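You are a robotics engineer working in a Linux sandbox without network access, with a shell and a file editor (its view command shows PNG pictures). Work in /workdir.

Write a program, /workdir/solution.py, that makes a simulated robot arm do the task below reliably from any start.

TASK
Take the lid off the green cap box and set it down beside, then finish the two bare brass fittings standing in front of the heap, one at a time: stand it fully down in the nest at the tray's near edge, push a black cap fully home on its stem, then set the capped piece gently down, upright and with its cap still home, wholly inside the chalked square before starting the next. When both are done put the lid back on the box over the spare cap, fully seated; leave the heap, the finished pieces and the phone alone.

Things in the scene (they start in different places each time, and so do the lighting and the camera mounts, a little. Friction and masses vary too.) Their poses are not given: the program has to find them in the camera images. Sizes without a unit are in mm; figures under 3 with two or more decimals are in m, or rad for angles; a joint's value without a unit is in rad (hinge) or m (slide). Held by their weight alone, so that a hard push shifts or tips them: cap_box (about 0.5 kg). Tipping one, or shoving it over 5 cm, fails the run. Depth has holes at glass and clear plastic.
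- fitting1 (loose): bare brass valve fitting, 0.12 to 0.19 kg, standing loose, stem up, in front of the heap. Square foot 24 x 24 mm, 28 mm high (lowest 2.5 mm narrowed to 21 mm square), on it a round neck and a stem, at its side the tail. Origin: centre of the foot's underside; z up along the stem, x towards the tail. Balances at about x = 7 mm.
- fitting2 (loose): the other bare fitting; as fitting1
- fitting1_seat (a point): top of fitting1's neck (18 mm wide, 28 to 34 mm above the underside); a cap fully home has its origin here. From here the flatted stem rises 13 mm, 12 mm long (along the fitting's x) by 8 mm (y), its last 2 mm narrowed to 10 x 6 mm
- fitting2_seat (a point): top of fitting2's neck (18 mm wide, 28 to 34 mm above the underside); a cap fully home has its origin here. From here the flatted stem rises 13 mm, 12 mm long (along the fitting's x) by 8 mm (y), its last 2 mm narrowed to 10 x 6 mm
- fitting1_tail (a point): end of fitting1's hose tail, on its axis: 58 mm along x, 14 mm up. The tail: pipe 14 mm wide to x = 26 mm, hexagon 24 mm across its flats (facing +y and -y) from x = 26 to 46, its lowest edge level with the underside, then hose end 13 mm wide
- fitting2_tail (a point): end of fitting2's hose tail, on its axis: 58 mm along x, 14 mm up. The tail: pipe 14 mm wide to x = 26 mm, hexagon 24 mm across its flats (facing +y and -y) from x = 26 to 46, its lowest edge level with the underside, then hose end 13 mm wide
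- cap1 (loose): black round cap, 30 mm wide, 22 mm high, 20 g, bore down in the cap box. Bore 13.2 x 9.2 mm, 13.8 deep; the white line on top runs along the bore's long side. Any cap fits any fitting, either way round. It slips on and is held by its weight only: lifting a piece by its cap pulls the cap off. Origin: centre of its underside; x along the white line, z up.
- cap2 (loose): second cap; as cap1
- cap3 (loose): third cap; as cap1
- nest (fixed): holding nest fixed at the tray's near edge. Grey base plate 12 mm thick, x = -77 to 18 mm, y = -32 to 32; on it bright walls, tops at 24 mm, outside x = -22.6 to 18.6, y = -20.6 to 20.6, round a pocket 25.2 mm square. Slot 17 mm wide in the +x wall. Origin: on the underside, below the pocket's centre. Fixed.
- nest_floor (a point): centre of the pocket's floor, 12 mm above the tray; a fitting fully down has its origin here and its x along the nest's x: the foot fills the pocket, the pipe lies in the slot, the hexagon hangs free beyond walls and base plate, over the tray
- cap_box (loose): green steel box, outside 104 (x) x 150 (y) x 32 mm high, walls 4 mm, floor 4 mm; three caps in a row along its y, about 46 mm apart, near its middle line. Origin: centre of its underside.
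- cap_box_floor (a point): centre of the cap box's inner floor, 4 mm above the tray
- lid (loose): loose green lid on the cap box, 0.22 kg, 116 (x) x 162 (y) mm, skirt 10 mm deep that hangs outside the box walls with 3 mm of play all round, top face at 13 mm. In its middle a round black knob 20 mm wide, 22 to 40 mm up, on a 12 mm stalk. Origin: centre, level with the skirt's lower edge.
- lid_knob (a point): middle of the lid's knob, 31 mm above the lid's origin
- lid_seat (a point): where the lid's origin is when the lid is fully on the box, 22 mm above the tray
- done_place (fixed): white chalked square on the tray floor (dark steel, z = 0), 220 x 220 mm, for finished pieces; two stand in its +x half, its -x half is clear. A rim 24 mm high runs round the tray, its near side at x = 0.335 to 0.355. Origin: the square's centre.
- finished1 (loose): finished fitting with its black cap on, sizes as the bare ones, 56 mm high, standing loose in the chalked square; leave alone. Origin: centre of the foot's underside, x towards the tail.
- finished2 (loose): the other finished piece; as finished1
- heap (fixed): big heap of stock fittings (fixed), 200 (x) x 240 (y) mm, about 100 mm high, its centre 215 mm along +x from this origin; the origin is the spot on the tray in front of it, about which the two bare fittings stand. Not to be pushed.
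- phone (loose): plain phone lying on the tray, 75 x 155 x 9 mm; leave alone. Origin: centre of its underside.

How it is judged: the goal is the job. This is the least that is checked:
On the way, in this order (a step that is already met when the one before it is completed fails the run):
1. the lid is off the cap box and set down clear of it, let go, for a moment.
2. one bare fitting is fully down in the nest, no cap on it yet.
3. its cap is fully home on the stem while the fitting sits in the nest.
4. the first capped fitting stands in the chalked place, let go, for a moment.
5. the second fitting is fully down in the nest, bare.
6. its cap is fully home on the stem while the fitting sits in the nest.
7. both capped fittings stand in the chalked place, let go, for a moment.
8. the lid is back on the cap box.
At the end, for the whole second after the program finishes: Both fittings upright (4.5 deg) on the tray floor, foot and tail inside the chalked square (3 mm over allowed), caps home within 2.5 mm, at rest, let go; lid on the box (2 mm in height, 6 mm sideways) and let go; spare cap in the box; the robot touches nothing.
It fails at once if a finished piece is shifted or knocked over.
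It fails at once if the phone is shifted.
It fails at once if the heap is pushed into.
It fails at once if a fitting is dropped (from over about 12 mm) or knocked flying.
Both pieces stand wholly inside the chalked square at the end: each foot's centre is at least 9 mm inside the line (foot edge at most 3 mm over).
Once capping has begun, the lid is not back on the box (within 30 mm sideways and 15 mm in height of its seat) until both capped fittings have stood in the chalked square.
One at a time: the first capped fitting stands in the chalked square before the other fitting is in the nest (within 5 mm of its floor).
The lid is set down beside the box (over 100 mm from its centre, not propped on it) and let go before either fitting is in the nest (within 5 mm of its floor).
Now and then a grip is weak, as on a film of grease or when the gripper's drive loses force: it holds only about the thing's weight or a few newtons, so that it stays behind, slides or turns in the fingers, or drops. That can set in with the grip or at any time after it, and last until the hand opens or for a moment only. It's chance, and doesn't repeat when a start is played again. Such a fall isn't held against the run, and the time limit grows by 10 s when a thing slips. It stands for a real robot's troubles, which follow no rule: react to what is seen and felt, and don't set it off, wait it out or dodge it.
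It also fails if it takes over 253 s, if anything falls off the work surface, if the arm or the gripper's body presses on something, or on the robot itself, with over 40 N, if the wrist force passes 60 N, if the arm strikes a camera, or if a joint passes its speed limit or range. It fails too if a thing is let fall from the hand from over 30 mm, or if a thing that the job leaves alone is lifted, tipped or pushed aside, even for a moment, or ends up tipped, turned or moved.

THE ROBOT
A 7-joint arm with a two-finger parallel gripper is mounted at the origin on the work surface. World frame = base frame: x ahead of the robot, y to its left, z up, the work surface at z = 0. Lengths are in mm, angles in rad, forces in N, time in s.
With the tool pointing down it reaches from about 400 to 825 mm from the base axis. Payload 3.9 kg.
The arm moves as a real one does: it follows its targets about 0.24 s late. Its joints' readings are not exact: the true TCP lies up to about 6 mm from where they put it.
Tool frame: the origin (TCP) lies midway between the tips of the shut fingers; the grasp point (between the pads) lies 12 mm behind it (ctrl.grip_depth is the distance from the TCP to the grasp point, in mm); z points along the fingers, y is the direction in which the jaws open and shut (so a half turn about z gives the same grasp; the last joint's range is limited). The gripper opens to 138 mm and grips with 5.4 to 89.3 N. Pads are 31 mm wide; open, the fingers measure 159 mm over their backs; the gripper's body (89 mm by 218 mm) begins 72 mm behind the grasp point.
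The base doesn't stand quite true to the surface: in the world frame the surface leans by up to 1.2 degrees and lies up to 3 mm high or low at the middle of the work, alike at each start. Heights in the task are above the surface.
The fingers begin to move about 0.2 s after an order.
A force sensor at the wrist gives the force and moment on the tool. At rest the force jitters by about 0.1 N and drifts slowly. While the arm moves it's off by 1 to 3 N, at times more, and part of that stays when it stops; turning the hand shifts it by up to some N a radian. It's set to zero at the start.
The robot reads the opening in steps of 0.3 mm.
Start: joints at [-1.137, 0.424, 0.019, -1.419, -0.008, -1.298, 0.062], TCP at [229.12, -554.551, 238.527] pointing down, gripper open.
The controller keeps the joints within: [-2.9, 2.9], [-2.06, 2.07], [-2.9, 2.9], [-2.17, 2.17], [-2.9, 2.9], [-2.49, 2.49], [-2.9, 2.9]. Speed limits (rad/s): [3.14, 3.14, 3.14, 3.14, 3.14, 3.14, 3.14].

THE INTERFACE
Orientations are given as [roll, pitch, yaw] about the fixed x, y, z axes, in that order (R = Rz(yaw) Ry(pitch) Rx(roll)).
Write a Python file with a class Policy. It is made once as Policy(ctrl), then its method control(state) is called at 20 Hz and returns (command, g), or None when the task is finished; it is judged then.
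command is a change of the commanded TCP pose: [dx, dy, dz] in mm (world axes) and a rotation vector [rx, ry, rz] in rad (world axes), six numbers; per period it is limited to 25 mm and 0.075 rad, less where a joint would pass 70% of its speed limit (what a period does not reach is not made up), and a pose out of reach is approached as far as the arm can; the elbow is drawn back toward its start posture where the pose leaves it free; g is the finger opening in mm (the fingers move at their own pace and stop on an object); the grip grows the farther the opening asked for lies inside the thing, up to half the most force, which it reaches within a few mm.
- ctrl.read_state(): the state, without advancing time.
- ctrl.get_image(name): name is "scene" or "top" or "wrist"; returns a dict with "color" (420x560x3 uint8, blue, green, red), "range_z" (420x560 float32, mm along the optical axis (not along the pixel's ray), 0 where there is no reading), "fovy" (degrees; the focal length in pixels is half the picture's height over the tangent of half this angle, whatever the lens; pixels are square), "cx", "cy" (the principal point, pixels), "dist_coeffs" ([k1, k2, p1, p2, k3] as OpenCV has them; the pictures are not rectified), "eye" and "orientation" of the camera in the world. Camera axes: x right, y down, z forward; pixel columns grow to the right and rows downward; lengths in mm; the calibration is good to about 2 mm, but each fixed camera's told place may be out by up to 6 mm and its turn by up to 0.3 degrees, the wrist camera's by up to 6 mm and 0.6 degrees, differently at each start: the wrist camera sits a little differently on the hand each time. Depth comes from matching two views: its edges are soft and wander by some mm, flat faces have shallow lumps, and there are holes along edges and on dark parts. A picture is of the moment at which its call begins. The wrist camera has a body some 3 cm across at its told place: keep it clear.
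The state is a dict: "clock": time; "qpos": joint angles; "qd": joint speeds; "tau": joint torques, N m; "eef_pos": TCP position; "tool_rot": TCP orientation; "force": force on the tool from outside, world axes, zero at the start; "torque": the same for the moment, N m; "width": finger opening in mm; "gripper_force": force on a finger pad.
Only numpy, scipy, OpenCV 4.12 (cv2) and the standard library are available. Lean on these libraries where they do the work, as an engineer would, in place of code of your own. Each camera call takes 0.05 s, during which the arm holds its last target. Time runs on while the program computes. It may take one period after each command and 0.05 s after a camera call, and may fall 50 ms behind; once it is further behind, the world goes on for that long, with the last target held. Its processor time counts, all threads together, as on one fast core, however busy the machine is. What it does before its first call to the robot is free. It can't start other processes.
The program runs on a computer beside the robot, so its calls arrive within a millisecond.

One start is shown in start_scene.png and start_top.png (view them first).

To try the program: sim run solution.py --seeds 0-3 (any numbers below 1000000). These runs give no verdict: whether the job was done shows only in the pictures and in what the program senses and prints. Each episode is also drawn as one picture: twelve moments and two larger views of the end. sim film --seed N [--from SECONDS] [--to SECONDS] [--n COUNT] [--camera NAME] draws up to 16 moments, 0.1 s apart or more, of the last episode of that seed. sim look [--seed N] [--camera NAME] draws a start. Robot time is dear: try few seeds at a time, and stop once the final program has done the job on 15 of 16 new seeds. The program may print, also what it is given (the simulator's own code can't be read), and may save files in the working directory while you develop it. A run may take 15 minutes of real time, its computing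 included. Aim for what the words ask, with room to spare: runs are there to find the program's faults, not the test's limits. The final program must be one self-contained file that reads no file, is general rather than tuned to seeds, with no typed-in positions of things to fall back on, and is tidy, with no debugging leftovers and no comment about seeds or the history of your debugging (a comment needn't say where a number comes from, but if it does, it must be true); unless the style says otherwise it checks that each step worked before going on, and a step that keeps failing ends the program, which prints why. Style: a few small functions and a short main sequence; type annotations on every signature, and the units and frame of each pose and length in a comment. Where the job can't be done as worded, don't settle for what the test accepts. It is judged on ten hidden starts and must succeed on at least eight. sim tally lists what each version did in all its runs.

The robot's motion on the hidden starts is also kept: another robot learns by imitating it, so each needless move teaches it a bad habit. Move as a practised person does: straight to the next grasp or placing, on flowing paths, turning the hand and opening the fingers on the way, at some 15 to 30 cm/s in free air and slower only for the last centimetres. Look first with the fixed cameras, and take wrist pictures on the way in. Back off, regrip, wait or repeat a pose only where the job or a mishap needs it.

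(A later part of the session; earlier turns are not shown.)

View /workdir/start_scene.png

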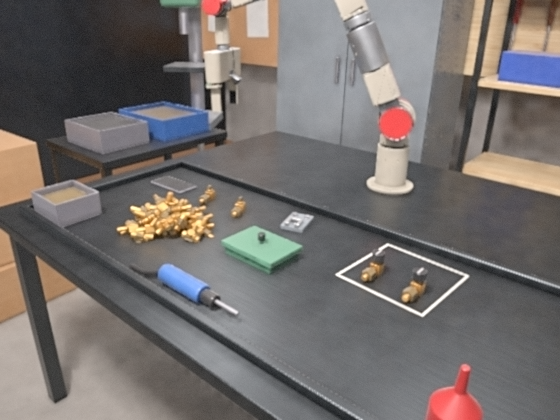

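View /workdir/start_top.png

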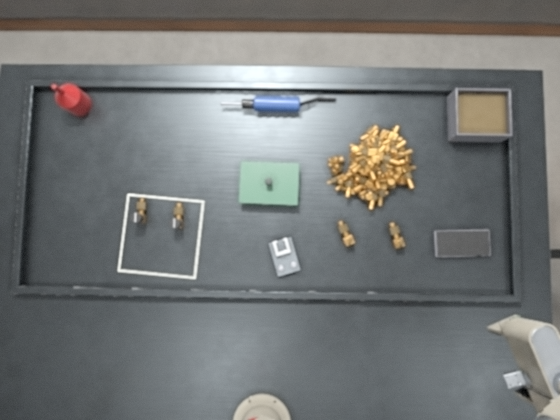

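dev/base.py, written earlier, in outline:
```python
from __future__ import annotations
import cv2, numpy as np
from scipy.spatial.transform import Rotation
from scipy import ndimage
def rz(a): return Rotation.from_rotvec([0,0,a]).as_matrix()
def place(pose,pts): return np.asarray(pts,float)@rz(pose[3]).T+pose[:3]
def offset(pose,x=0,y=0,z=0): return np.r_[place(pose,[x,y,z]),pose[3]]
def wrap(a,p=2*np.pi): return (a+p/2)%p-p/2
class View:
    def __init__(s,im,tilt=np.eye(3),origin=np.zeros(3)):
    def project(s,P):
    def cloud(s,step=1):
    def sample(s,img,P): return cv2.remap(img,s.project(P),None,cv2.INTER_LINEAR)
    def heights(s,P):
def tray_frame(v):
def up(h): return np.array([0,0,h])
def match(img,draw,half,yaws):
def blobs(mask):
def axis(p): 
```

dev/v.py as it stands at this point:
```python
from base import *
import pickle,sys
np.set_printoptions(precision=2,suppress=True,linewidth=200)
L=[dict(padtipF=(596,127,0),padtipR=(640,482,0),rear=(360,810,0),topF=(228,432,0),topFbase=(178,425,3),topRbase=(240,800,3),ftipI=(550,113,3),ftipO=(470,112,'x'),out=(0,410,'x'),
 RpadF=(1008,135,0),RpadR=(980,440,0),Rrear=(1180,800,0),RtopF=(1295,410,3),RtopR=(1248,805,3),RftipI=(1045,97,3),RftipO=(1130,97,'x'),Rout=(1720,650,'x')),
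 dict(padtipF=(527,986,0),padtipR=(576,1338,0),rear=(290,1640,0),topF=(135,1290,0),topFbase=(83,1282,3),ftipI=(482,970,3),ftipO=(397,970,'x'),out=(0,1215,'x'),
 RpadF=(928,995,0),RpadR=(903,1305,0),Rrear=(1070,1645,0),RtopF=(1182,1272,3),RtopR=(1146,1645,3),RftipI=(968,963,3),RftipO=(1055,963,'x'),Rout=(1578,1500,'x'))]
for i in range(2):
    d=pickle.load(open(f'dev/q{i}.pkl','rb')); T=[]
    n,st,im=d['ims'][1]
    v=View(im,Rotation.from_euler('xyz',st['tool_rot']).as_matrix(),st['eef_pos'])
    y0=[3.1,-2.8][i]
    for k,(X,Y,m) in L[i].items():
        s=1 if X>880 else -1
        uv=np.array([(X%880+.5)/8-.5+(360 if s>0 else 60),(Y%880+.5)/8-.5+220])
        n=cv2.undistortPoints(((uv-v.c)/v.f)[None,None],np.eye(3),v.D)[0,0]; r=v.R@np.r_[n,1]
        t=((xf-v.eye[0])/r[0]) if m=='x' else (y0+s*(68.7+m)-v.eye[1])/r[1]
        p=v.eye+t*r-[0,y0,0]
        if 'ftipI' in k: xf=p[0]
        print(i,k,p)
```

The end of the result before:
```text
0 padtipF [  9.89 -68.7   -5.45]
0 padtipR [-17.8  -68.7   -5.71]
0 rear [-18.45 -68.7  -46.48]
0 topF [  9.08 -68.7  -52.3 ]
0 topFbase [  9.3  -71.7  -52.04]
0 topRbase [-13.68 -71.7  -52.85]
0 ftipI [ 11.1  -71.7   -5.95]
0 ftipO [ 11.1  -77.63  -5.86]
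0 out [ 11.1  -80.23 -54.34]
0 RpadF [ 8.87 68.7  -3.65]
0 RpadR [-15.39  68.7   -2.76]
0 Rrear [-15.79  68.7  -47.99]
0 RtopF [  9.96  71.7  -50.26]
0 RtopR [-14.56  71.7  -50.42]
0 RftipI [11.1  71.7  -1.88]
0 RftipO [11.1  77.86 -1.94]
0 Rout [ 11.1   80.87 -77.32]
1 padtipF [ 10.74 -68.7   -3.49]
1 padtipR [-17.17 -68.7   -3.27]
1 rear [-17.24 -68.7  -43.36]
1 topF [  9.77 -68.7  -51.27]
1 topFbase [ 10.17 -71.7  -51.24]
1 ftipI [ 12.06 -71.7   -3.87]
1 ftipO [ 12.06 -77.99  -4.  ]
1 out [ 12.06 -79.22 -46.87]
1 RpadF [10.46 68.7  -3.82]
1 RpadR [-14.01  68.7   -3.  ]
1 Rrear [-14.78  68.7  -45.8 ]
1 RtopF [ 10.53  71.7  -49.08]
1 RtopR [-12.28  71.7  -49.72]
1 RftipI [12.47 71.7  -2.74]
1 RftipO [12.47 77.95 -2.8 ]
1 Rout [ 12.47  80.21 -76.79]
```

```bash
cd /workdir; cat > dev/v.py <<'E'
from base import *
import pickle,sys
np.set_printoptions(precision=2,suppress=True,linewidth=200)
for i in range(2):
  d=pickle.load(open(f'dev/q{i}.pkl','rb'))
  print(d['fr'][1], d['fr'][0]@[637,0,0]+d['fr'][1])
  for st,ref,p,g in d['log'][:3]+d['log'][80:165:2]: print(round(st['clock'],2),ref[2].round(1),(p-ref)*[1,1,1,57.3]+[7.1,1.7,-6.4,0],st['qpos']*57.3,st['force'],round(st['width'],1))
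E
python3 dev/v.py
```

```text
[ 0.   0.  -7.8] [636.94   0.06   0.88]
0.12 229.0 [ 7.02  1.41 -6.33 -0.03] [-64.93  24.87   1.5  -81.36  -0.31 -74.17   3.39] [-0.1   0.35 -0.84] 137.7
0.22 228.8 [ 6.54  0.75 -6.25 -0.1 ] [-64.93  24.88   1.5  -81.36  -0.31 -74.17   3.39] [-0.43  0.53 -1.09] 137.7
0.27 228.6 [ 5.82 -0.62 -5.92 -0.24] [-64.93  24.87   1.5  -81.35  -0.31 -74.13   3.39] [-0.29  0.18 -0.59] 137.7
4.17 113.6 [-14.96 -20.87   4.15  -3.16] [ -6.29  30.51  14.68 -88.83  -9.86 -60.78  13.16] [-1.08 -1.14 -0.92] 137.7
4.27 112.7 [-12.   -16.11   3.34  -2.62] [ -5.37  31.24  14.61 -87.82  -9.95 -61.08  12.87] [-0.61 -0.94 -0.65] 137.7
4.37 112.2 [ -8.87 -11.11   2.5   -2.06] [ -4.56  31.87  14.46 -86.95  -9.96 -61.32  12.58] [-1.63  0.17 -1.47] 137.7
4.47 112.0 [-5.61 -7.25  1.61 -1.54] [ -3.87  32.37  14.17 -86.24  -9.97 -61.53  12.29] [-0.85  0.26 -1.27] 137.7
4.57 112.0 [-2.7  -4.34  0.92 -1.07] [ -3.31  32.73  13.82 -85.7   -9.96 -61.66  12.02] [-0.65 -0.04 -1.13] 137.7
4.67 112.0 [-1.05 -2.63  0.55 -0.82] [ -2.86  32.96  13.42 -85.34  -9.82 -61.74  11.77] [-1.17 -0.74 -1.17] 137.7
4.77 112.0 [-0.44 -1.4   0.29 -0.73] [ -2.49  33.08  13.   -85.13  -9.53 -61.78  11.54] [-1.37 -0.61 -0.92] 137.7
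4.87 112.0 [-0.15 -0.87  0.21 -0.71] [ -2.17  33.16  12.57 -84.99  -9.25 -61.79  11.32] [-1.18 -0.53 -0.84] 137.7
5.02 107.3 [-0.07 -0.47  4.83 -0.69] [ -1.75  33.23  11.95 -84.83  -8.86 -61.79  11.01] [-1.26 -0.5  -0.99] 137.7
5.12 97.0 [-0.22 -0.37 14.88 -0.69] [ -1.52  33.28  11.62 -84.78  -8.65 -61.78  10.86] [-1.36 -0.39 -0.64] 137.7
5.22 86.7 [-0.75 -0.53 22.87 -0.7 ] [ -1.28  33.48  11.24 -84.78  -8.48 -61.7   10.73] [-1.08 -0.97 -0.18] 131.6
5.32 82.0 [ 2.06 -0.42 22.7  -0.74] [ -1.02  33.9   10.81 -84.79  -8.34 -60.94  10.62] [-0.51 -0.55 -1.1 ] 108.1
5.42 82.0 [ 4.99  0.56 14.33 -0.71] [ -0.75  34.42  10.4  -85.2   -8.22 -59.49  10.53] [-0.23  0.08 -1.79] 81.3
5.52 82.0 [ 0.46  1.19  6.56 -0.61] [ -0.49  34.84  10.09 -85.67  -8.05 -59.23  10.41] [-1.68 -1.04 -0.89] 56.6
5.62 82.0 [ 0.22  1.05  3.05 -0.61] [ -0.24  35.05   9.69 -85.86  -7.87 -58.77  10.27] [-1.27 -0.04 -0.91] 50.7
5.72 82.0 [ 0.34  0.42  1.6  -0.65] [ -0.03  35.14   9.3  -85.93  -7.69 -58.5   10.12] [-0.92 -0.78 -0.89] 50.0
5.82 82.0 [ 0.23  0.24  0.87 -0.67] [  0.17  35.2    8.96 -85.94  -7.49 -58.38   9.96] [-0.93 -0.32 -0.8 ] 50.0
5.92 82.0 [-0.07  0.13  0.39 -0.67] [  0.37  35.24   8.65 -85.94  -7.29 -58.33   9.81] [-0.81 -0.45 -0.72] 50.0
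6.02 82.0 [-0.48  0.04 -0.03 -0.67] [  0.55  35.28   8.36 -85.94  -7.1  -58.29   9.66] [-1.01 -0.18 -0.78] 50.0
6.12 82.0 [-0.94 -0.03 -0.42 -0.67] [  0.73  35.31   8.07 -85.94  -6.92 -58.28   9.51] [-1.06 -0.11 -1.02] 50.0
6.22 82.0 [-1.42 -0.08 -0.78 -0.67] [  0.9   35.35   7.81 -85.94  -6.74 -58.27   9.37] [-0.94 -0.61 -0.84] 50.0
6.32 82.0 [-1.9  -0.12 -1.12 -0.67] [  1.07  35.38   7.55 -85.94  -6.57 -58.26   9.24] [-1.07 -0.38 -0.85] 50.0
6.47 78.5 [-2.59 -0.18  1.91 -0.66] [  1.3   35.42   7.19 -85.94  -6.33 -58.25   9.05] [-1.13 -0.32 -0.77] 50.0
6.57 70.0 [-2.75 -0.2  10.24 -0.66] [  1.42  35.46   6.99 -85.9   -6.21 -58.28   8.95] [-1.67 -0.5  -0.61] 50.0
6.67 59.3 [-1.05 -0.14 19.64 -0.67] [  1.56  35.6    6.78 -85.85  -6.1  -57.95   8.87] [-0.45 -0.27 -0.34] 50.0
6.77 49.3 [ 1.19  0.06 25.31 -0.7 ] [  1.71  35.99   6.53 -85.85  -6.01 -57.33   8.8 ] [-1.39 -0.58 -0.86] 50.0
6.87 42.9 [ 4.72  0.33 25.23 -0.72] [  1.87  36.53   6.25 -85.92  -5.94 -56.3    8.74] [-0.77 -0.13  0.81] 50.0
6.97 42.0 [ 5.43  0.69 16.48 -0.7 ] [  2.03  37.16   5.99 -86.37  -5.86 -55.06   8.69] [-0.49 -0.4  -0.84] 50.0
7.07 42.0 [ 1.49  0.2   8.07 -0.7 ] [  2.18  37.67   5.73 -86.81  -5.77 -54.65   8.63] [-1.54 -0.38 -1.12] 50.0
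7.17 42.0 [-0.16 -0.18  3.6  -0.7 ] [  2.31  37.96   5.51 -87.04  -5.67 -54.34   8.55] [-1.19  0.16 -0.33] 50.0
7.27 42.0 [ 0.23 -0.04  1.84 -0.69] [  2.44  38.08   5.32 -87.11  -5.55 -54.04   8.46] [-1.11  0.05 -1.06] 50.0
7.37 42.0 [ 0.18 -0.02  0.98 -0.69] [  2.55  38.14   5.14 -87.14  -5.43 -53.91   8.36] [-0.93 -0.32 -0.98] 50.0
7.52 42.0 [ 0.08 -0.01  0.44 -0.68] [  2.7   38.2    4.9  -87.14  -5.26 -53.83   8.23] [-0.77 -0.42 -0.93] 50.0
7.62 42.0 [-0.08 -0.03  0.2  -0.68] [  2.78  38.22   4.78 -87.14  -5.17 -53.81   8.16] [-0.76 -0.3  -0.92] 50.0
7.72 42.0 [-0.3   0.25 -0.03 -0.7 ] [  2.86  38.24   4.65 -87.14  -5.02 -53.79   8.07] [-0.91  1.68 -1.75] 33.1
7.82 42.0 [-0.11  1.92 -0.12 -0.59] [  3.09  38.26   4.53 -87.14  -4.94 -53.71   8.04] [-0.77  0.87 -0.76] 18.9
7.92 42.0 [-0.11  1.65 -0.13 -0.59] [  3.16  38.27   4.38 -87.13  -4.84 -53.69   7.95] [-0.9   0.91  0.97] 18.9
8.02 42.0 [-0.09  1.13 -0.15 -0.62] [  3.21  38.28   4.24 -87.12  -4.74 -53.66   7.85] [-1.02  0.44  1.87] 18.9
8.12 42.0 [-0.07  0.83 -0.16 -0.63] [  3.27  38.28   4.11 -87.11  -4.64 -53.63   7.77] [-1.04  1.02  3.08] 18.9
8.22 42.0 [-0.06  0.74 -0.18 -0.64] [  3.35  38.29   3.98 -87.1   -4.55 -53.6    7.69] [-1.07  0.97  4.33] 18.9
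8.32 42.0 [-0.06  0.74 -0.19 -0.62] [  3.44  38.31   3.84 -87.1   -4.47 -53.58   7.62] [-1.03  0.92  5.6 ] 18.9
8.42 42.0 [-0.06  0.73 -0.2  -0.62] [  3.52  38.31   3.72 -87.09  -4.38 -53.55   7.55] [-1.06  0.88  6.37] 18.9
8.52 42.0 [-0.06  0.73 -0.21 -0.62] [  3.59  38.32   3.61 -87.09  -4.3  -53.53   7.48] [-1.14  0.87  6.8 ] 18.9
[ 0.   0.  -2.1] [636.96   0.04   4.91]
0.1 225.9 [ 7.05  1.35 -6.4  -0.03] [-64.93  24.88   1.5  -81.36  -0.31 -74.15   3.39] [ 0.18 -0.   -1.13] 137.7
0.2 225.8 [ 6.56  0.63 -6.16 -0.11] [-64.93  24.87   1.5  -81.35  -0.31 -74.16   3.39] [-0.01  0.17 -0.84] 137.7
0.25 225.5 [ 5.74 -0.6  -5.95 -0.24] [-64.93  24.88   1.5  -81.35  -0.31 -74.15   3.39] [-0.05  0.55 -1.05] 137.7
4.15 112.2 [ -9.02 -10.4    2.63  -2.  ] [ -7.19  29.12  14.07 -90.94  -8.86 -60.03  13.83] [ 0.74  0.96 -0.36] 137.7
4.25 112.0 [-5.74 -6.35  1.68 -1.48] [ -6.44  29.61  13.77 -90.29  -8.86 -60.19  13.6 ] [ 0.43  0.56 -1.02] 137.7
4.35 112.0 [-2.85 -3.89  0.93 -1.06] [ -5.86  29.96  13.39 -89.8   -8.86 -60.29  13.37] [ 0.36  1.12 -0.57] 137.7
4.45 112.0 [-1.12 -3.01  0.55 -0.84] [ -5.42  30.19  12.96 -89.47  -8.78 -60.35  13.14] [ 0.2   0.53 -0.74] 137.7
4.55 112.0 [-0.5  -1.72  0.29 -0.75] [ -5.02  30.31  12.53 -89.27  -8.51 -60.38  12.92] [ 0.64  0.86 -0.74] 137.7
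4.65 112.0 [-0.19 -1.01  0.21 -0.72] [ -4.68  30.38  12.09 -89.13  -8.24 -60.39  12.71] [ 0.37  0.45 -0.61] 137.7
4.8 107.3 [-0.09 -0.5   4.82 -0.7 ] [ -4.22  30.46  11.47 -88.98  -7.86 -60.39  12.41] [ 0.3   0.89 -0.59] 137.7
4.9 97.0 [-0.24 -0.35 14.86 -0.69] [ -3.98  30.51  11.13 -88.93  -7.66 -60.38  12.25] [ 0.33  0.81 -0.11] 137.7
5.0 86.7 [-0.71 -0.45 22.86 -0.7 ] [ -3.72  30.72  10.76 -88.93  -7.5  -60.29  12.13] [-0.3   0.27  0.04] 131.6
5.1 82.0 [ 2.16 -0.41 22.71 -0.74] [ -3.44  31.15  10.33 -88.95  -7.38 -59.51  12.03] [0.62 1.12 0.26] 108.1
5.2 82.0 [ 4.98  0.37 14.22 -0.71] [ -3.15  31.69   9.9  -89.38  -7.27 -58.04  11.94] [ 1.45  1.04 -0.72] 81.3
5.3 82.0 [ 0.62  0.08  6.56 -0.7 ] [ -2.87  32.13   9.48 -89.86  -7.11 -57.72  11.82] [-0.11  0.41 -1.09] 56.6
5.4 82.0 [-0.04 -0.21  3.04 -0.7 ] [ -2.63  32.34   9.09 -90.06  -6.96 -57.31  11.68] [ 0.37  0.39 -0.98] 50.7
5.5 82.0 [ 0.24  0.01  1.58 -0.69] [ -2.39  32.44   8.76 -90.12  -6.77 -57.03  11.53] [ 0.25  0.51 -0.59] 50.0
5.6 82.0 [ 0.15  0.    0.85 -0.69] [ -2.17  32.5    8.43 -90.13  -6.59 -56.91  11.38] [ 0.19  0.9  -0.63] 50.0
5.7 82.0 [-0.12 -0.    0.38 -0.68] [ -1.97  32.55   8.13 -90.13  -6.4  -56.85  11.22] [ 0.11  0.7  -0.67] 50.0
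5.8 82.0 [-0.52 -0.01 -0.04 -0.68] [ -1.77  32.59   7.83 -90.13  -6.22 -56.81  11.07] [ 0.3   0.67 -0.49] 50.0
5.9 82.0 [-0.98 -0.02 -0.42 -0.68] [ -1.59  32.62   7.55 -90.13  -6.04 -56.8   10.93] [ 0.06  0.85 -0.55] 50.0
6.0 82.0 [-1.46 -0.04 -0.77 -0.67] [ -1.4   32.66   7.28 -90.13  -5.87 -56.79  10.79] [-0.3   0.51 -0.4 ] 50.0
6.1 82.0 [-1.94 -0.05 -1.1  -0.67] [ -1.23  32.69   7.02 -90.13  -5.71 -56.78  10.65] [ 0.14  0.91 -0.43] 50.0
6.25 78.5 [-2.64 -0.08  1.93 -0.67] [ -0.98  32.73   6.66 -90.13  -5.48 -56.78  10.46] [ 0.02  1.06 -0.42] 50.0
6.35 70.0 [-2.78 -0.09 10.26 -0.67] [ -0.85  32.77   6.46 -90.09  -5.35 -56.79  10.36] [-0.86  0.83 -0.52] 50.0
6.45 59.3 [-1.01 -0.07 19.63 -0.68] [ -0.71  32.93   6.24 -90.05  -5.25 -56.45  10.27] [ 0.54  0.88 -0.42] 50.0
6.55 49.3 [ 1.28  0.05 25.35 -0.7 ] [ -0.55  33.32   5.99 -90.05  -5.16 -55.82  10.2 ] [0.13 1.6  0.07] 50.0
6.65 42.9 [ 5.04  0.22 25.2  -0.71] [ -0.37  33.88   5.72 -90.14  -5.1  -54.72  10.15] [0.65 0.31 0.19] 50.0
6.75 42.0 [ 5.23  0.51 16.38 -0.7 ] [ -0.2   34.53   5.45 -90.62  -5.02 -53.52  10.1 ] [ 1.07  0.76 -0.66] 50.0
6.85 42.0 [ 1.21  0.11  8.01 -0.7 ] [ -0.04  35.07   5.19 -91.07  -4.94 -53.1   10.04] [ 0.14  1.33 -1.91] 50.0
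6.95 42.0 [-0.06 -0.11  3.6  -0.7 ] [  0.1   35.36   4.97 -91.29  -4.84 -52.72   9.95] [ 0.    1.01 -0.87] 50.0
7.05 42.0 [ 0.24 -0.01  1.81 -0.69] [  0.24  35.49   4.77 -91.37  -4.73 -52.42   9.86] [ 0.91  0.7  -0.92] 50.0
7.15 42.0 [ 0.19  0.    0.96 -0.69] [  0.36  35.56   4.59 -91.4   -4.61 -52.29   9.76] [ 0.35  0.87 -0.55] 50.0
7.3 42.0 [ 0.07  0.02  0.41 -0.69] [  0.52  35.61   4.35 -91.4   -4.44 -52.21   9.63] [ 0.24  0.49 -0.76] 50.0
7.4 42.0 [-0.11 -0.    0.18 -0.68] [  0.6   35.64   4.22 -91.4   -4.35 -52.19   9.55] [ 0.35  0.49 -0.51] 50.0
7.5 42.0 [-0.35 -0.02 -0.03 -0.68] [  0.69  35.66   4.08 -91.4   -4.25 -52.18   9.47] [ 0.15  0.67 -0.35] 33.1
7.6 42.0 [-0.43  0.21 -0.17 -0.54] [  0.79  35.68   3.95 -91.39  -4.13 -52.16   9.25] [ 0.3   1.35 -0.03] 18.6
7.7 42.0 [-0.43  0.17 -0.18 -0.57] [  0.89  35.69   3.8  -91.39  -4.04 -52.13   9.2 ] [0.38 0.97 1.  ] 18.6
7.8 42.0 [-0.43  0.17 -0.2  -0.59] [  0.98  35.7    3.66 -91.38  -3.94 -52.09   9.14] [0.22 1.1  2.2 ] 18.6
7.9 42.0 [-0.43  0.17 -0.22 -0.61] [  1.07  35.71   3.53 -91.37  -3.84 -52.07   9.08] [0.24 1.21 3.12] 18.6
8.0 42.0 [-0.43  0.18 -0.24 -0.62] [  1.16  35.72   3.4  -91.36  -3.75 -52.04   9.02] [0.21 1.37 4.53] 18.6
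8.1 42.0 [-0.43  0.17 -0.26 -0.63] [  1.25  35.73   3.27 -91.35  -3.66 -52.02   8.96] [0.1  1.42 5.89] 18.6
8.2 42.0 [-0.43  0.18 -0.27 -0.63] [  1.33  35.74   3.15 -91.35  -3.57 -51.99   8.89] [0.18 1.62 6.55] 18.6
8.3 42.0 [-0.43  0.17 -0.29 -0.63] [  1.4   35.75   3.03 -91.35  -3.49 -51.96   8.82] [0.03 1.54 7.24] 18.6
8.4 42.0 [-0.42  0.17 -0.29 -0.63] [  1.48  35.76   2.92 -91.34  -3.4  -51.94   8.75] [0.04 1.45 6.65] 18.6
8.55 45.5 [-0.42  0.18 -3.77 -0.63] [  1.58  35.79   2.76 -91.28  -3.28 -51.98   8.65] [-0.14  1.55  6.69] 18.6
```

```bash
cd /workdir; cat > dev/part1.py <<'E'
"""Cap two brass fittings: lid off, twice (fitting to nest, cap on, piece to square), lid on.

Units are mm, rad, N and s.  A pose is [x, y, z, yaw].  Poses are in the tray frame (the world
frame leaned onto the work surface, z = 0 on it) unless a comment says otherwise.  The hand frame
has its origin at the TCP, x towards the wrist camera, y along the jaws' travel and z up.
"""
from __future__ import annotations

from dataclasses import dataclass
from typing import Any, Callable, Generator, Sequence

import cv2
import numpy as np
from numpy.typing import ArrayLike
from scipy import ndimage, optimize
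from scipy.spatial.transform import Rotation

cv2.setNumThreads(1)

Array = np.ndarray
Frame = tuple[Array, Array]            # rotation matrix and origin (mm) of a frame in its parent
Shape = Callable[[Array, Array], Array]  # picture of a thing from above, given its own x, y in mm
Steps = Generator[None, None, Any]     # a routine that yields once per control period


class Mishap(Exception):
    """A step did not work; the text says what was seen or felt."""


# ---------------------------------------------------------------- geometry

def turn(yaw: float) -> Array:
    """Rotation matrix about z."""
    c, s = np.cos(yaw), np.sin(yaw)
    return np.array([[c, -s, 0], [s, c, 0], [0, 0, 1]])


def wrap(angle: float, period: float = 2 * np.pi) -> float:
    """The equivalent angle nearest to zero."""
    return (angle + period / 2) % period - period / 2


def place(pose: Array, points: ArrayLike) -> Array:
    """Points (mm) given in the frame of `pose`, in that pose's parent frame."""
    return np.asarray(points, float) @ turn(pose[3]).T + pose[:3]


def shifted(pose: Array, x: float = 0, y: float = 0, z: float = 0, yaw: float = 0) -> Array:
    """`pose` moved (mm) and turned (rad) in its own frame."""
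    return np.r_[place(pose, [x, y, z]), pose[3] + yaw]


def inverse(pose: Array) -> Array:
    """The parent frame's pose in the frame of `pose`."""
    return np.r_[-pose[:3] @ turn(pose[3]), -pose[3]]


def distance(a: Array, b: Array) -> float:
    """Horizontal distance in mm."""
    return float(np.hypot(*(a[:2] - b[:2])))


def grid(xs: ArrayLike, ys: ArrayLike, z: float) -> Array:
    """Level grid of points (mm), indexed [x, y]."""
    return np.stack(np.meshgrid(xs, ys, [z], indexing="ij"), -1)[:, :, 0].astype(float)


# ---------------------------------------------------------------- models (mm, each thing's own frame)

def path(*corners: Sequence[float], pitch: float = 1.5) -> Array:
    """Samples [x, y, z, unit tangent] along the straight edges through `corners`."""
    rows = []
    for a, b in zip(np.array(corners[:-1], float), np.array(corners[1:], float)):
        length = np.linalg.norm(b - a)
        count = max(1, round(length / pitch))
        rows += [np.r_[a + (b - a) * (i + 0.5) / count, (b - a) / length] for i in range(count)]
    return np.array(rows)


def oblong(x: float, y: float, z: float, pitch: float = 1.5) -> Array:
    """Edge samples of a level rectangle with half sides x and y."""
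    return path((x, y, z), (-x, y, z), (-x, -y, z), (x, -y, z), (x, y, z), pitch=pitch)


def ring(radius: float, z: float) -> Array:
    """Edge samples of a level circle."""
    return path(*[(radius * np.cos(a), radius * np.sin(a), z) for a in np.linspace(0, 2 * np.pi, 33)], pitch=5)


@dataclass(frozen=True)
class Model:
    name: str
    shape: Shape               # outline of the part that lies within `band`
    radius: float              # half the side of a square that holds the outline
    band: tuple[float, float]  # heights above the origin
    face: Array                # points on surfaces that face up
    edges: Array               # samples of the edges that show in a colour picture


def points(*grids: Array) -> Array:
    """The points of several grids as one list."""
    return np.vstack([g.reshape(-1, 3) for g in grids])


def both_sides(edges: Array) -> Array:
    """Edge samples together with their mirror image in y."""
    return np.vstack([edges, edges * [1, -1, 1, 1, -1, 1]])


LID = Model(
    "lid", lambda x, y: (abs(x) < 58) & (abs(y) < 81), 95, (2, 26),
    points(grid(np.linspace(-50, 50, 8), [-72, -58, -44, 44, 58, 72], 13)),
    np.vstack([oblong(58, 81, 13, 4), ring(10, 40)]))
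BOX = Model(
    "box", lambda x, y: abs(np.maximum(abs(x) - 50, abs(y) - 73)) < 3, 90, (22, 42),
    points(grid([-40, -34, 34, 40], np.linspace(-60, 60, 12), 4)),
    np.vstack([oblong(52, 75, 32, 5), oblong(48, 71, 32, 5)]))
CAP = Model(
    "cap", lambda x, y: np.hypot(x, y) < 15, 21, (14, 30),
    points(grid(np.linspace(-7, 7, 7), np.linspace(-7, 7, 7), 22)),
    np.vstack([ring(14.5, 22), oblong(13, 1.5, 22, 1)]))
NEST = Model(
    "nest", lambda x, y: (abs(x + 2) < 20.6) & (abs(y) < 20.6) & ~((x > -12.6) & (abs(y) < 12)), 32, (18, 31),
    points(grid(np.linspace(-18, 14, 12), [-16.6, 16.6], 24), grid([-17.6], np.linspace(-12, 12, 9), 24)),
    both_sides(path((-22.6, 0, 24), (-22.6, 20.6, 24), (18.6, 20.6, 24), (18.6, 8.5, 24), (12.6, 8.5, 24),
                    (12.6, 12.6, 24), (-12.6, 12.6, 24), (-12.6, 0, 24))))
FITTING = Model(
    "fitting", lambda x, y: (abs(y) < np.where((abs(x) < 12) | (abs(x - 36) < 10), 12, 6.5)) & (abs(x - 23) < 35),
    64, (15, 54),
    points(grid(np.linspace(30, 42, 7), [-5, 5], 25), grid([18, 20, 22], [-1, 1], 20.6),
           grid([50, 52, 54], [-1, 1], 20)),
    np.vstack([oblong(12, 12, 28), oblong(12, 12, 2.5, 3), path((26, 0, 27.9), (46, 0, 27.9)), both_sides(np.vstack([
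        path((26, 0, 27.9), (26, 12, 20.9), (46, 12, 20.9), (46, 0, 27.9)),
        path((26, 12, 7.1), (46, 12, 7.1), pitch=3)]))]))


def finger_edges(opening: float) -> Array:
    """Edges of the fingers that the wrist camera sees; hand frame."""
    y = opening / 2
    return np.vstack([
        both_sides(path((15.5, y + 3, 0), (15.5, y + 9, 0), pitch=0.6)),
        both_sides(path((15.5, y + 9, 0), (15.5, y + 11, 50), pitch=2.5)),
        path((14, y, 0), (-14, y, 0), (-14, y, 36)),
        path((14, -y - 3, 47.5), (-8, -y - 3, 47.5)),
        path((13, -y, 0), (-12, -y, 0), (-12, -y, 36), pitch=3)])


# ---------------------------------------------------------------- seeing

class View:
    """One picture, with its camera's pose in the frame in which points are given (mm)."""

    def __init__(self, image: dict[str, Any], camera: Frame) -> None:
        self.color, self.depth = image["color"], cv2.medianBlur(image["range_z"], 3)
        self.focal = self.color.shape[0] / 2 / np.tan(np.radians(image["fovy"]) / 2)
        self.centre = np.array([image["cx"], image["cy"]])
        self.lens = np.asarray(image["dist_coeffs"], float)
        self.rotation, self.eye = camera

    def project(self, where: Array) -> Array:
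        """Pixels (column, row) of points; the lenses have radial distortion only."""
        local = (where - self.eye) @ self.rotation
        flat = local[..., :2] / local[..., 2:]
        r2 = np.minimum(flat[..., :1] ** 2 + flat[..., 1:] ** 2, 2)
        return flat * (1 + r2 * (self.lens[0] + r2 * self.lens[1])) * self.focal + self.centre

    def sample(self, picture: Array, where: Array) -> Array:
        """Values of `picture` at a grid of points."""
        return cv2.remap(picture, self.project(where).astype("f4"), None, cv2.INTER_LINEAR)

    def heights(self, where: Array) -> Array:
        """Height (mm) of the surface seen in the direction of each point; NaN without a reading."""
        pixels = np.atleast_2d(self.project(where)).reshape(len(where), -1, 2).astype("f4")
        depth = cv2.remap(self.depth, pixels, None, cv2.INTER_NEAREST).reshape(where.shape[:-1])
        ray = where - self.eye
        return np.where(depth > 0, self.eye[2] + ray[..., 2] * depth / (ray @ self.rotation[:, 2]), np.nan)


def within(parent: Frame, child: Frame) -> Frame:
    """`child` expressed in `parent`, both being given in one frame."""
    return parent[0].T @ child[0], parent[0].T @ (child[1] - parent[1])


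def camera_of(image: dict[str, Any]) -> Frame:
    """The camera's told pose in the world frame."""
    return Rotation.from_euler("xyz", image["orientation"]).as_matrix(), np.asarray(image["eye"], float)


def match(picture: Array, where: Array, shape: Shape, radius: float, yaws: ArrayLike) -> tuple[float, Array]:
    """Correlation and pose of the best match of `shape` in a picture sampled on the grid `where`."""
    cell = where[1, 0, 0] - where[0, 0, 0]
    half = int(radius / cell)
    x, y = np.mgrid[-half:half + 1, -half:half + 1] * cell
    found = []
    for yaw in yaws:
        template = shape(x * np.cos(yaw) + y * np.sin(yaw), y * np.cos(yaw) - x * np.sin(yaw))
        scores = cv2.matchTemplate(picture.astype("f4"), template.astype("f4"), cv2.TM_CCOEFF_NORMED)
        _, score, _, (j, i) = cv2.minMaxLoc(scores)
        found.append((score, np.r_[where[i + half, j + half], yaw]))
    return max(found, key=lambda item: item[0])


def fit_edges(view: View, edges: Array, pose: Array, spans: Array) -> Array:
    """The pose within +-`spans` (mm, rad) of `pose` that lays the model's edges on the picture's."""
    free = np.diag(spans)[spans > 0]
    at = place(pose, edges[:, :3])
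    pixels = view.project(at)
    along = view.project(place(pose, edges[:, :3] + edges[:, 3:])) - pixels
    normal = along[:, ::-1] * [1, -1] / np.linalg.norm(along, axis=1, keepdims=True)
    slopes = np.stack([((view.project(place(pose + step, edges[:, :3])) - pixels) * normal).sum(1)
                       for step in free], 1)
    reach = int(abs(slopes).sum(1).max()) + 3
    across = pixels[:, None] + np.arange(-reach, reach + 0.1, 0.5)[:, None] * normal[:, None]
    strips = cv2.remap(view.color, across.astype("f4"), None, cv2.INTER_CUBIC, borderMode=cv2.BORDER_REPLICATE)
    contrast = np.linalg.norm(ndimage.gaussian_filter1d(strips.astype("f4"), 1.6, axis=1, order=1), axis=2)
    strength = contrast / (contrast + 12)

    def cost(steps: Array) -> Array:
        columns = 2 * (steps @ slopes.T + reach)
        rows = np.broadcast_to(np.arange(len(edges)), columns.shape)
        return -ndimage.map_coordinates(strength, [rows, columns], order=1).mean(-1)

    axes = [np.linspace(-1, 1, 2 * int(size / 1.3) + 3) for size in np.sqrt((slopes ** 2).mean(0))]
    trials = np.stack(np.meshgrid(*axes), -1).reshape(-1, len(free))
    best = trials[np.argmin(cost(trials))]
    simplex = np.vstack([best, best + np.diag([axis[1] - axis[0] for axis in axes]) / 2])
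    best = optimize.minimize(cost, best, method="Nelder-Mead",
                             options={"initial_simplex": simplex, "xatol": 0.02, "fatol": 1}).x
    return pose + best @ free


def face_error(view: View, model: Model, pose: Array) -> tuple[float, float]:
    """How much higher (mm) the thing's face is than `pose` says, and how much it leans (rad)."""
    at = place(pose, model.face)
    error = view.heights(at) - at[:, 2]
    seen = abs(error) < 12
    if seen.mean() < 0.5:
        raise Mishap(f"the {model.name} is not where it should be")
    terms = np.c_[model.face[seen, :2], np.ones(seen.sum())]
    plane = optimize.least_squares(lambda p: terms @ p - error[seen], [0, 0, np.median(error[seen])],
                                   lambda p: terms, loss="cauchy").x
    return float(np.median(error[seen])), float(np.hypot(*plane[:2]))


def refine(view: View, model: Model, pose: Array, spans: Sequence[float] = (3, 3, 0, 0.07)) -> Array:
    """A nearly right pose made exact: height from depth, the rest from the edges in view."""
    for scale in (1, 0.35):
        pose = shifted(pose, z=face_error(view, model, pose)[0])
        at = place(pose, model.edges[:, :3])
        hidden = view.heights(at) > at[:, 2] + 7
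        if hidden.mean() > 0.8:
            raise Mishap(f"the {model.name} is hidden")
        pose = fit_edges(view, model.edges[~hidden], pose, scale * np.array(spans))
    return pose


def line_yaw(view: View, cap: Array) -> float:
    """Direction (rad) of the white line on a cap."""
    side = np.arange(-18, 18.1, 0.75)
    where = grid(cap[0] + side, cap[1] + side, cap[2] + 22)
    return match(view.sample(view.color, where).min(2), where, lambda x, y: np.exp(-(y / 2) ** 2) - np.exp(
        -((abs(y) - 5) / 2) ** 2) / 2, 10, np.radians(np.arange(-90, 90, 5)))[1][3]


def locate(view: View, model: Model, guess: Array, reach: float = 18, swing: float = 0.25) -> Array:
    """Exact pose of a thing that lies within `reach` (mm) and `swing` (rad) of `guess`."""
    side = np.arange(-model.radius - reach, model.radius + reach, max(1.0, model.radius / 40))
    where = grid(guess[0] + side, guess[1] + side, guess[2] + model.face[0, 2])
    heights = view.heights(where) - guess[2]
    yaws = [0] if model is CAP else np.linspace(-swing, swing, 2 * int(swing / 0.08) + 1)
    score, pose = match((heights > model.band[0]) & (heights < model.band[1]), where, model.shape,
                        model.radius, guess[3] + np.array(yaws))
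    if score < 0.5:
        raise Mishap(f"the {model.name} is not in sight")
    pose[2] = guess[2]
    if model is CAP:
        pose[3] = line_yaw(view, pose)
    return refine(view, model, pose)
E
cat > dev/v.py <<'E'
exec(open('dev/part1.py').read())
import pickle,time
np.set_printoptions(precision=2,suppress=True,linewidth=200)
DOWN=np.diag([1.,-1,-1])
def draw(v,e,p,half=60,k=4):
    uv=v.project(place(p,e[:,:3])); c=np.clip(uv.mean(0).astype(int)-half,0,[560-2*half,420-2*half])
    im=cv2.resize(v.color[c[1]:c[1]+2*half,c[0]:c[0]+2*half],(480,480),interpolation=cv2.INTER_CUBIC); k=240/half
    for q in (uv-c+.5)*k-.5: cv2.circle(im,tuple(np.round(q).astype(int)),1,(0,0,255),-1)
    return im
rows=[]
for i in range(2):
    d=pickle.load(open(f'dev/q{i}.pkl','rb')); T=[]; S=d['S']; C=None
    for n,st,im in d['ims']:
        hand=(Rotation.from_euler('xyz',st['tool_rot']).as_matrix()@DOWN,st['eef_pos'])
        m=within(hand,camera_of(im)); v=View(im,m); t=time.process_time()
        e=finger_edges(st['width']); p=np.zeros(4)
        for sp in ([7,7,7,0],[1.5,1.5,2,.012],[.7,.7,1,.006]): p=fit_edges(v,e,p,np.array(sp))
        print(n,m[1],p*[1,1,1,57.3],round(time.process_time()-t,3))
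        if n=='start': C=p; T.append(draw(v,e,p,200))
        m=within((turn(C[3]),C[:3]),m); h=within(d['fr'],hand); v=View(im,(h[0]@m[0],h[0]@m[1]+h[1]))
        J={'lid':[(LID,S['lid'])],'lid2':[(LID,S['lid'])],'caps':[(BOX,S['lid']-[0,0,22,0]),(CAP,S['lid']-[0,0,18,0])],'fit':[(FITTING,f) for f in S['fs']],'fit2':[(FITTING,f) for f in S['fs']],'nest':[(NEST,S['nest'])],'nest2':[(NEST,S['nest'])]}
        for M,g in J.get(n,[]):
            t=time.process_time()
            try:
                p=locate(v,M,g+[0,0,[0,-5][i],0]); print('    ',M.name,p*[1,1,1,57.3],np.array(face_error(v,M,p))*[1,57.3],round(time.process_time()-t,3))
                if n not in('lid2','nest','fit'): T.append(draw(v,M.edges,p,130 if M in(LID,BOX) else 60))
            except Mishap as e: print('    ',e)
    T+=[T[0]*0]*8; rows+=[np.hstack(T[:4]),np.hstack(T[4:8])]
cv2.imwrite('dev/a.png',np.vstack(rows))
E
sed -i 's/@dataclass(frozen=True)/@dataclass(frozen=True, eq=False)/' dev/part1.py; python3 dev/v.py
```

View /workdir/dev/a.png

```text
start [ 72.56 -19.37 178.6 ] [-3.8  -2.67  3.99  0.48] 0.041
lid [ 72.56 -19.38 178.6 ] [-4.37 -2.54  3.96  0.35] 0.047
     lid [655.6   35.75  22.1    4.12] [-0.01  0.82] 0.027
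lid2 [ 72.56 -19.37 178.6 ] [-3.62 -2.88  4.95  0.58] 0.026
     lid [655.23  35.52  21.49   4.69] [-0.01  0.72] 0.029
lid3 [ 72.56 -19.37 178.6 ] [-3.66 -2.81  4.74  0.79] 0.026
lidheld [ 72.56 -19.37 178.6 ] [-2.35 -3.66 -2.26 -0.26] 0.029
lidup [ 72.56 -19.37 178.6 ] [-2.65 -3.65 -2.3  -0.62] 0.027
caps [ 72.56 -19.37 178.6 ] [-3.52 -2.83  4.8   0.8 ] 0.013
     the box is not in sight
     cap [652.03  28.87   3.64  -6.44] [-0.    1.17] 0.017
fit [ 72.56 -19.37 178.6 ] [-4.3  -2.77  3.78  0.22] 0.014
     fitting [ 462.35 -358.58    0.03    6.45] [-0.    0.72] 0.013
     fitting [ 485.18 -226.49    1.58    9.65] [-0.12  9.57] 0.013
fit2 [ 72.56 -19.38 178.6 ] [-3.93 -2.91  3.88  0.78] 0.014
     fitting [ 462.26 -358.9     0.14    6.74] [-0.01  1.64] 0.013
     fitting [ 486.55 -233.74   -1.9    14.36] [ 0.6  27.87] 0.014
nest [ 72.56 -19.38 178.6 ] [-3.89 -2.8   4.34  0.49] 0.016
     nest [471.42 -15.77   0.04 -22.27] [0.03 0.69] 0.012
nest2 [ 72.56 -19.38 178.6 ] [-3.98 -2.7   4.14  0.57] 0.014
     nest [471.33 -16.52  -0.08 -22.04] [-0.01  0.66] 0.013
start [ 72.56 -19.37 178.6 ] [-3.46  2.93  2.61  0.31] 0.029
lid [ 72.56 -19.37 178.6 ] [-3.49  3.04  2.73  0.37] 0.032
     lid [642.9    0.93  16.78  -1.11] [0.02 0.27] 0.024
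lid2 [ 72.56 -19.37 178.6 ] [-2.81  2.98  3.89  0.36] 0.033
     lid [642.79   0.73  16.99  -1.  ] [0.  0.2] 0.024
lid3 [ 72.56 -19.38 178.59] [-3.2   3.04  2.94  0.54] 0.027
lidheld [ 72.56 -19.37 178.59] [-1.11  1.98  9.57  0.08] 0.026
lidup [ 72.56 -19.37 178.6 ] [-1.    1.97  9.83  0.11] 0.03
caps [ 72.56 -19.37 178.59] [-3.14  3.19  3.15  0.54] 0.017
     the box is not in sight
     cap [646.72   1.25  -1.05  33.89] [-0.    1.32] 0.018
fit [ 72.56 -19.37 178.6 ] [-2.62  2.45  5.32  0.25] 0.013
     fitting [456.58 256.57  -6.83  31.87] [0.   0.64] 0.014
     fitting [489.68 383.84  -7.15 -23.01] [-0.03  1.1 ] 0.013
fit2 [ 72.56 -19.38 178.6 ] [-2.68  2.44  5.13  0.27] 0.014
     fitting [456.94 256.96  -6.72  30.76] [-0.03  3.12] 0.014
     fitting [489.77 383.64  -6.97 -22.75] [0.   3.42] 0.014
nest [ 72.56 -19.37 178.6 ] [-2.69  2.5   5.19  0.29] 0.014
     nest [465.21  45.33  -5.8   20.09] [0.01 0.46] 0.012
nest2 [ 72.56 -19.37 178.6 ] [-3.18  3.02  2.73  0.61] 0.015
     nest [465.43  45.12  -5.76  20.62] [-0.    0.62] 0.011
```

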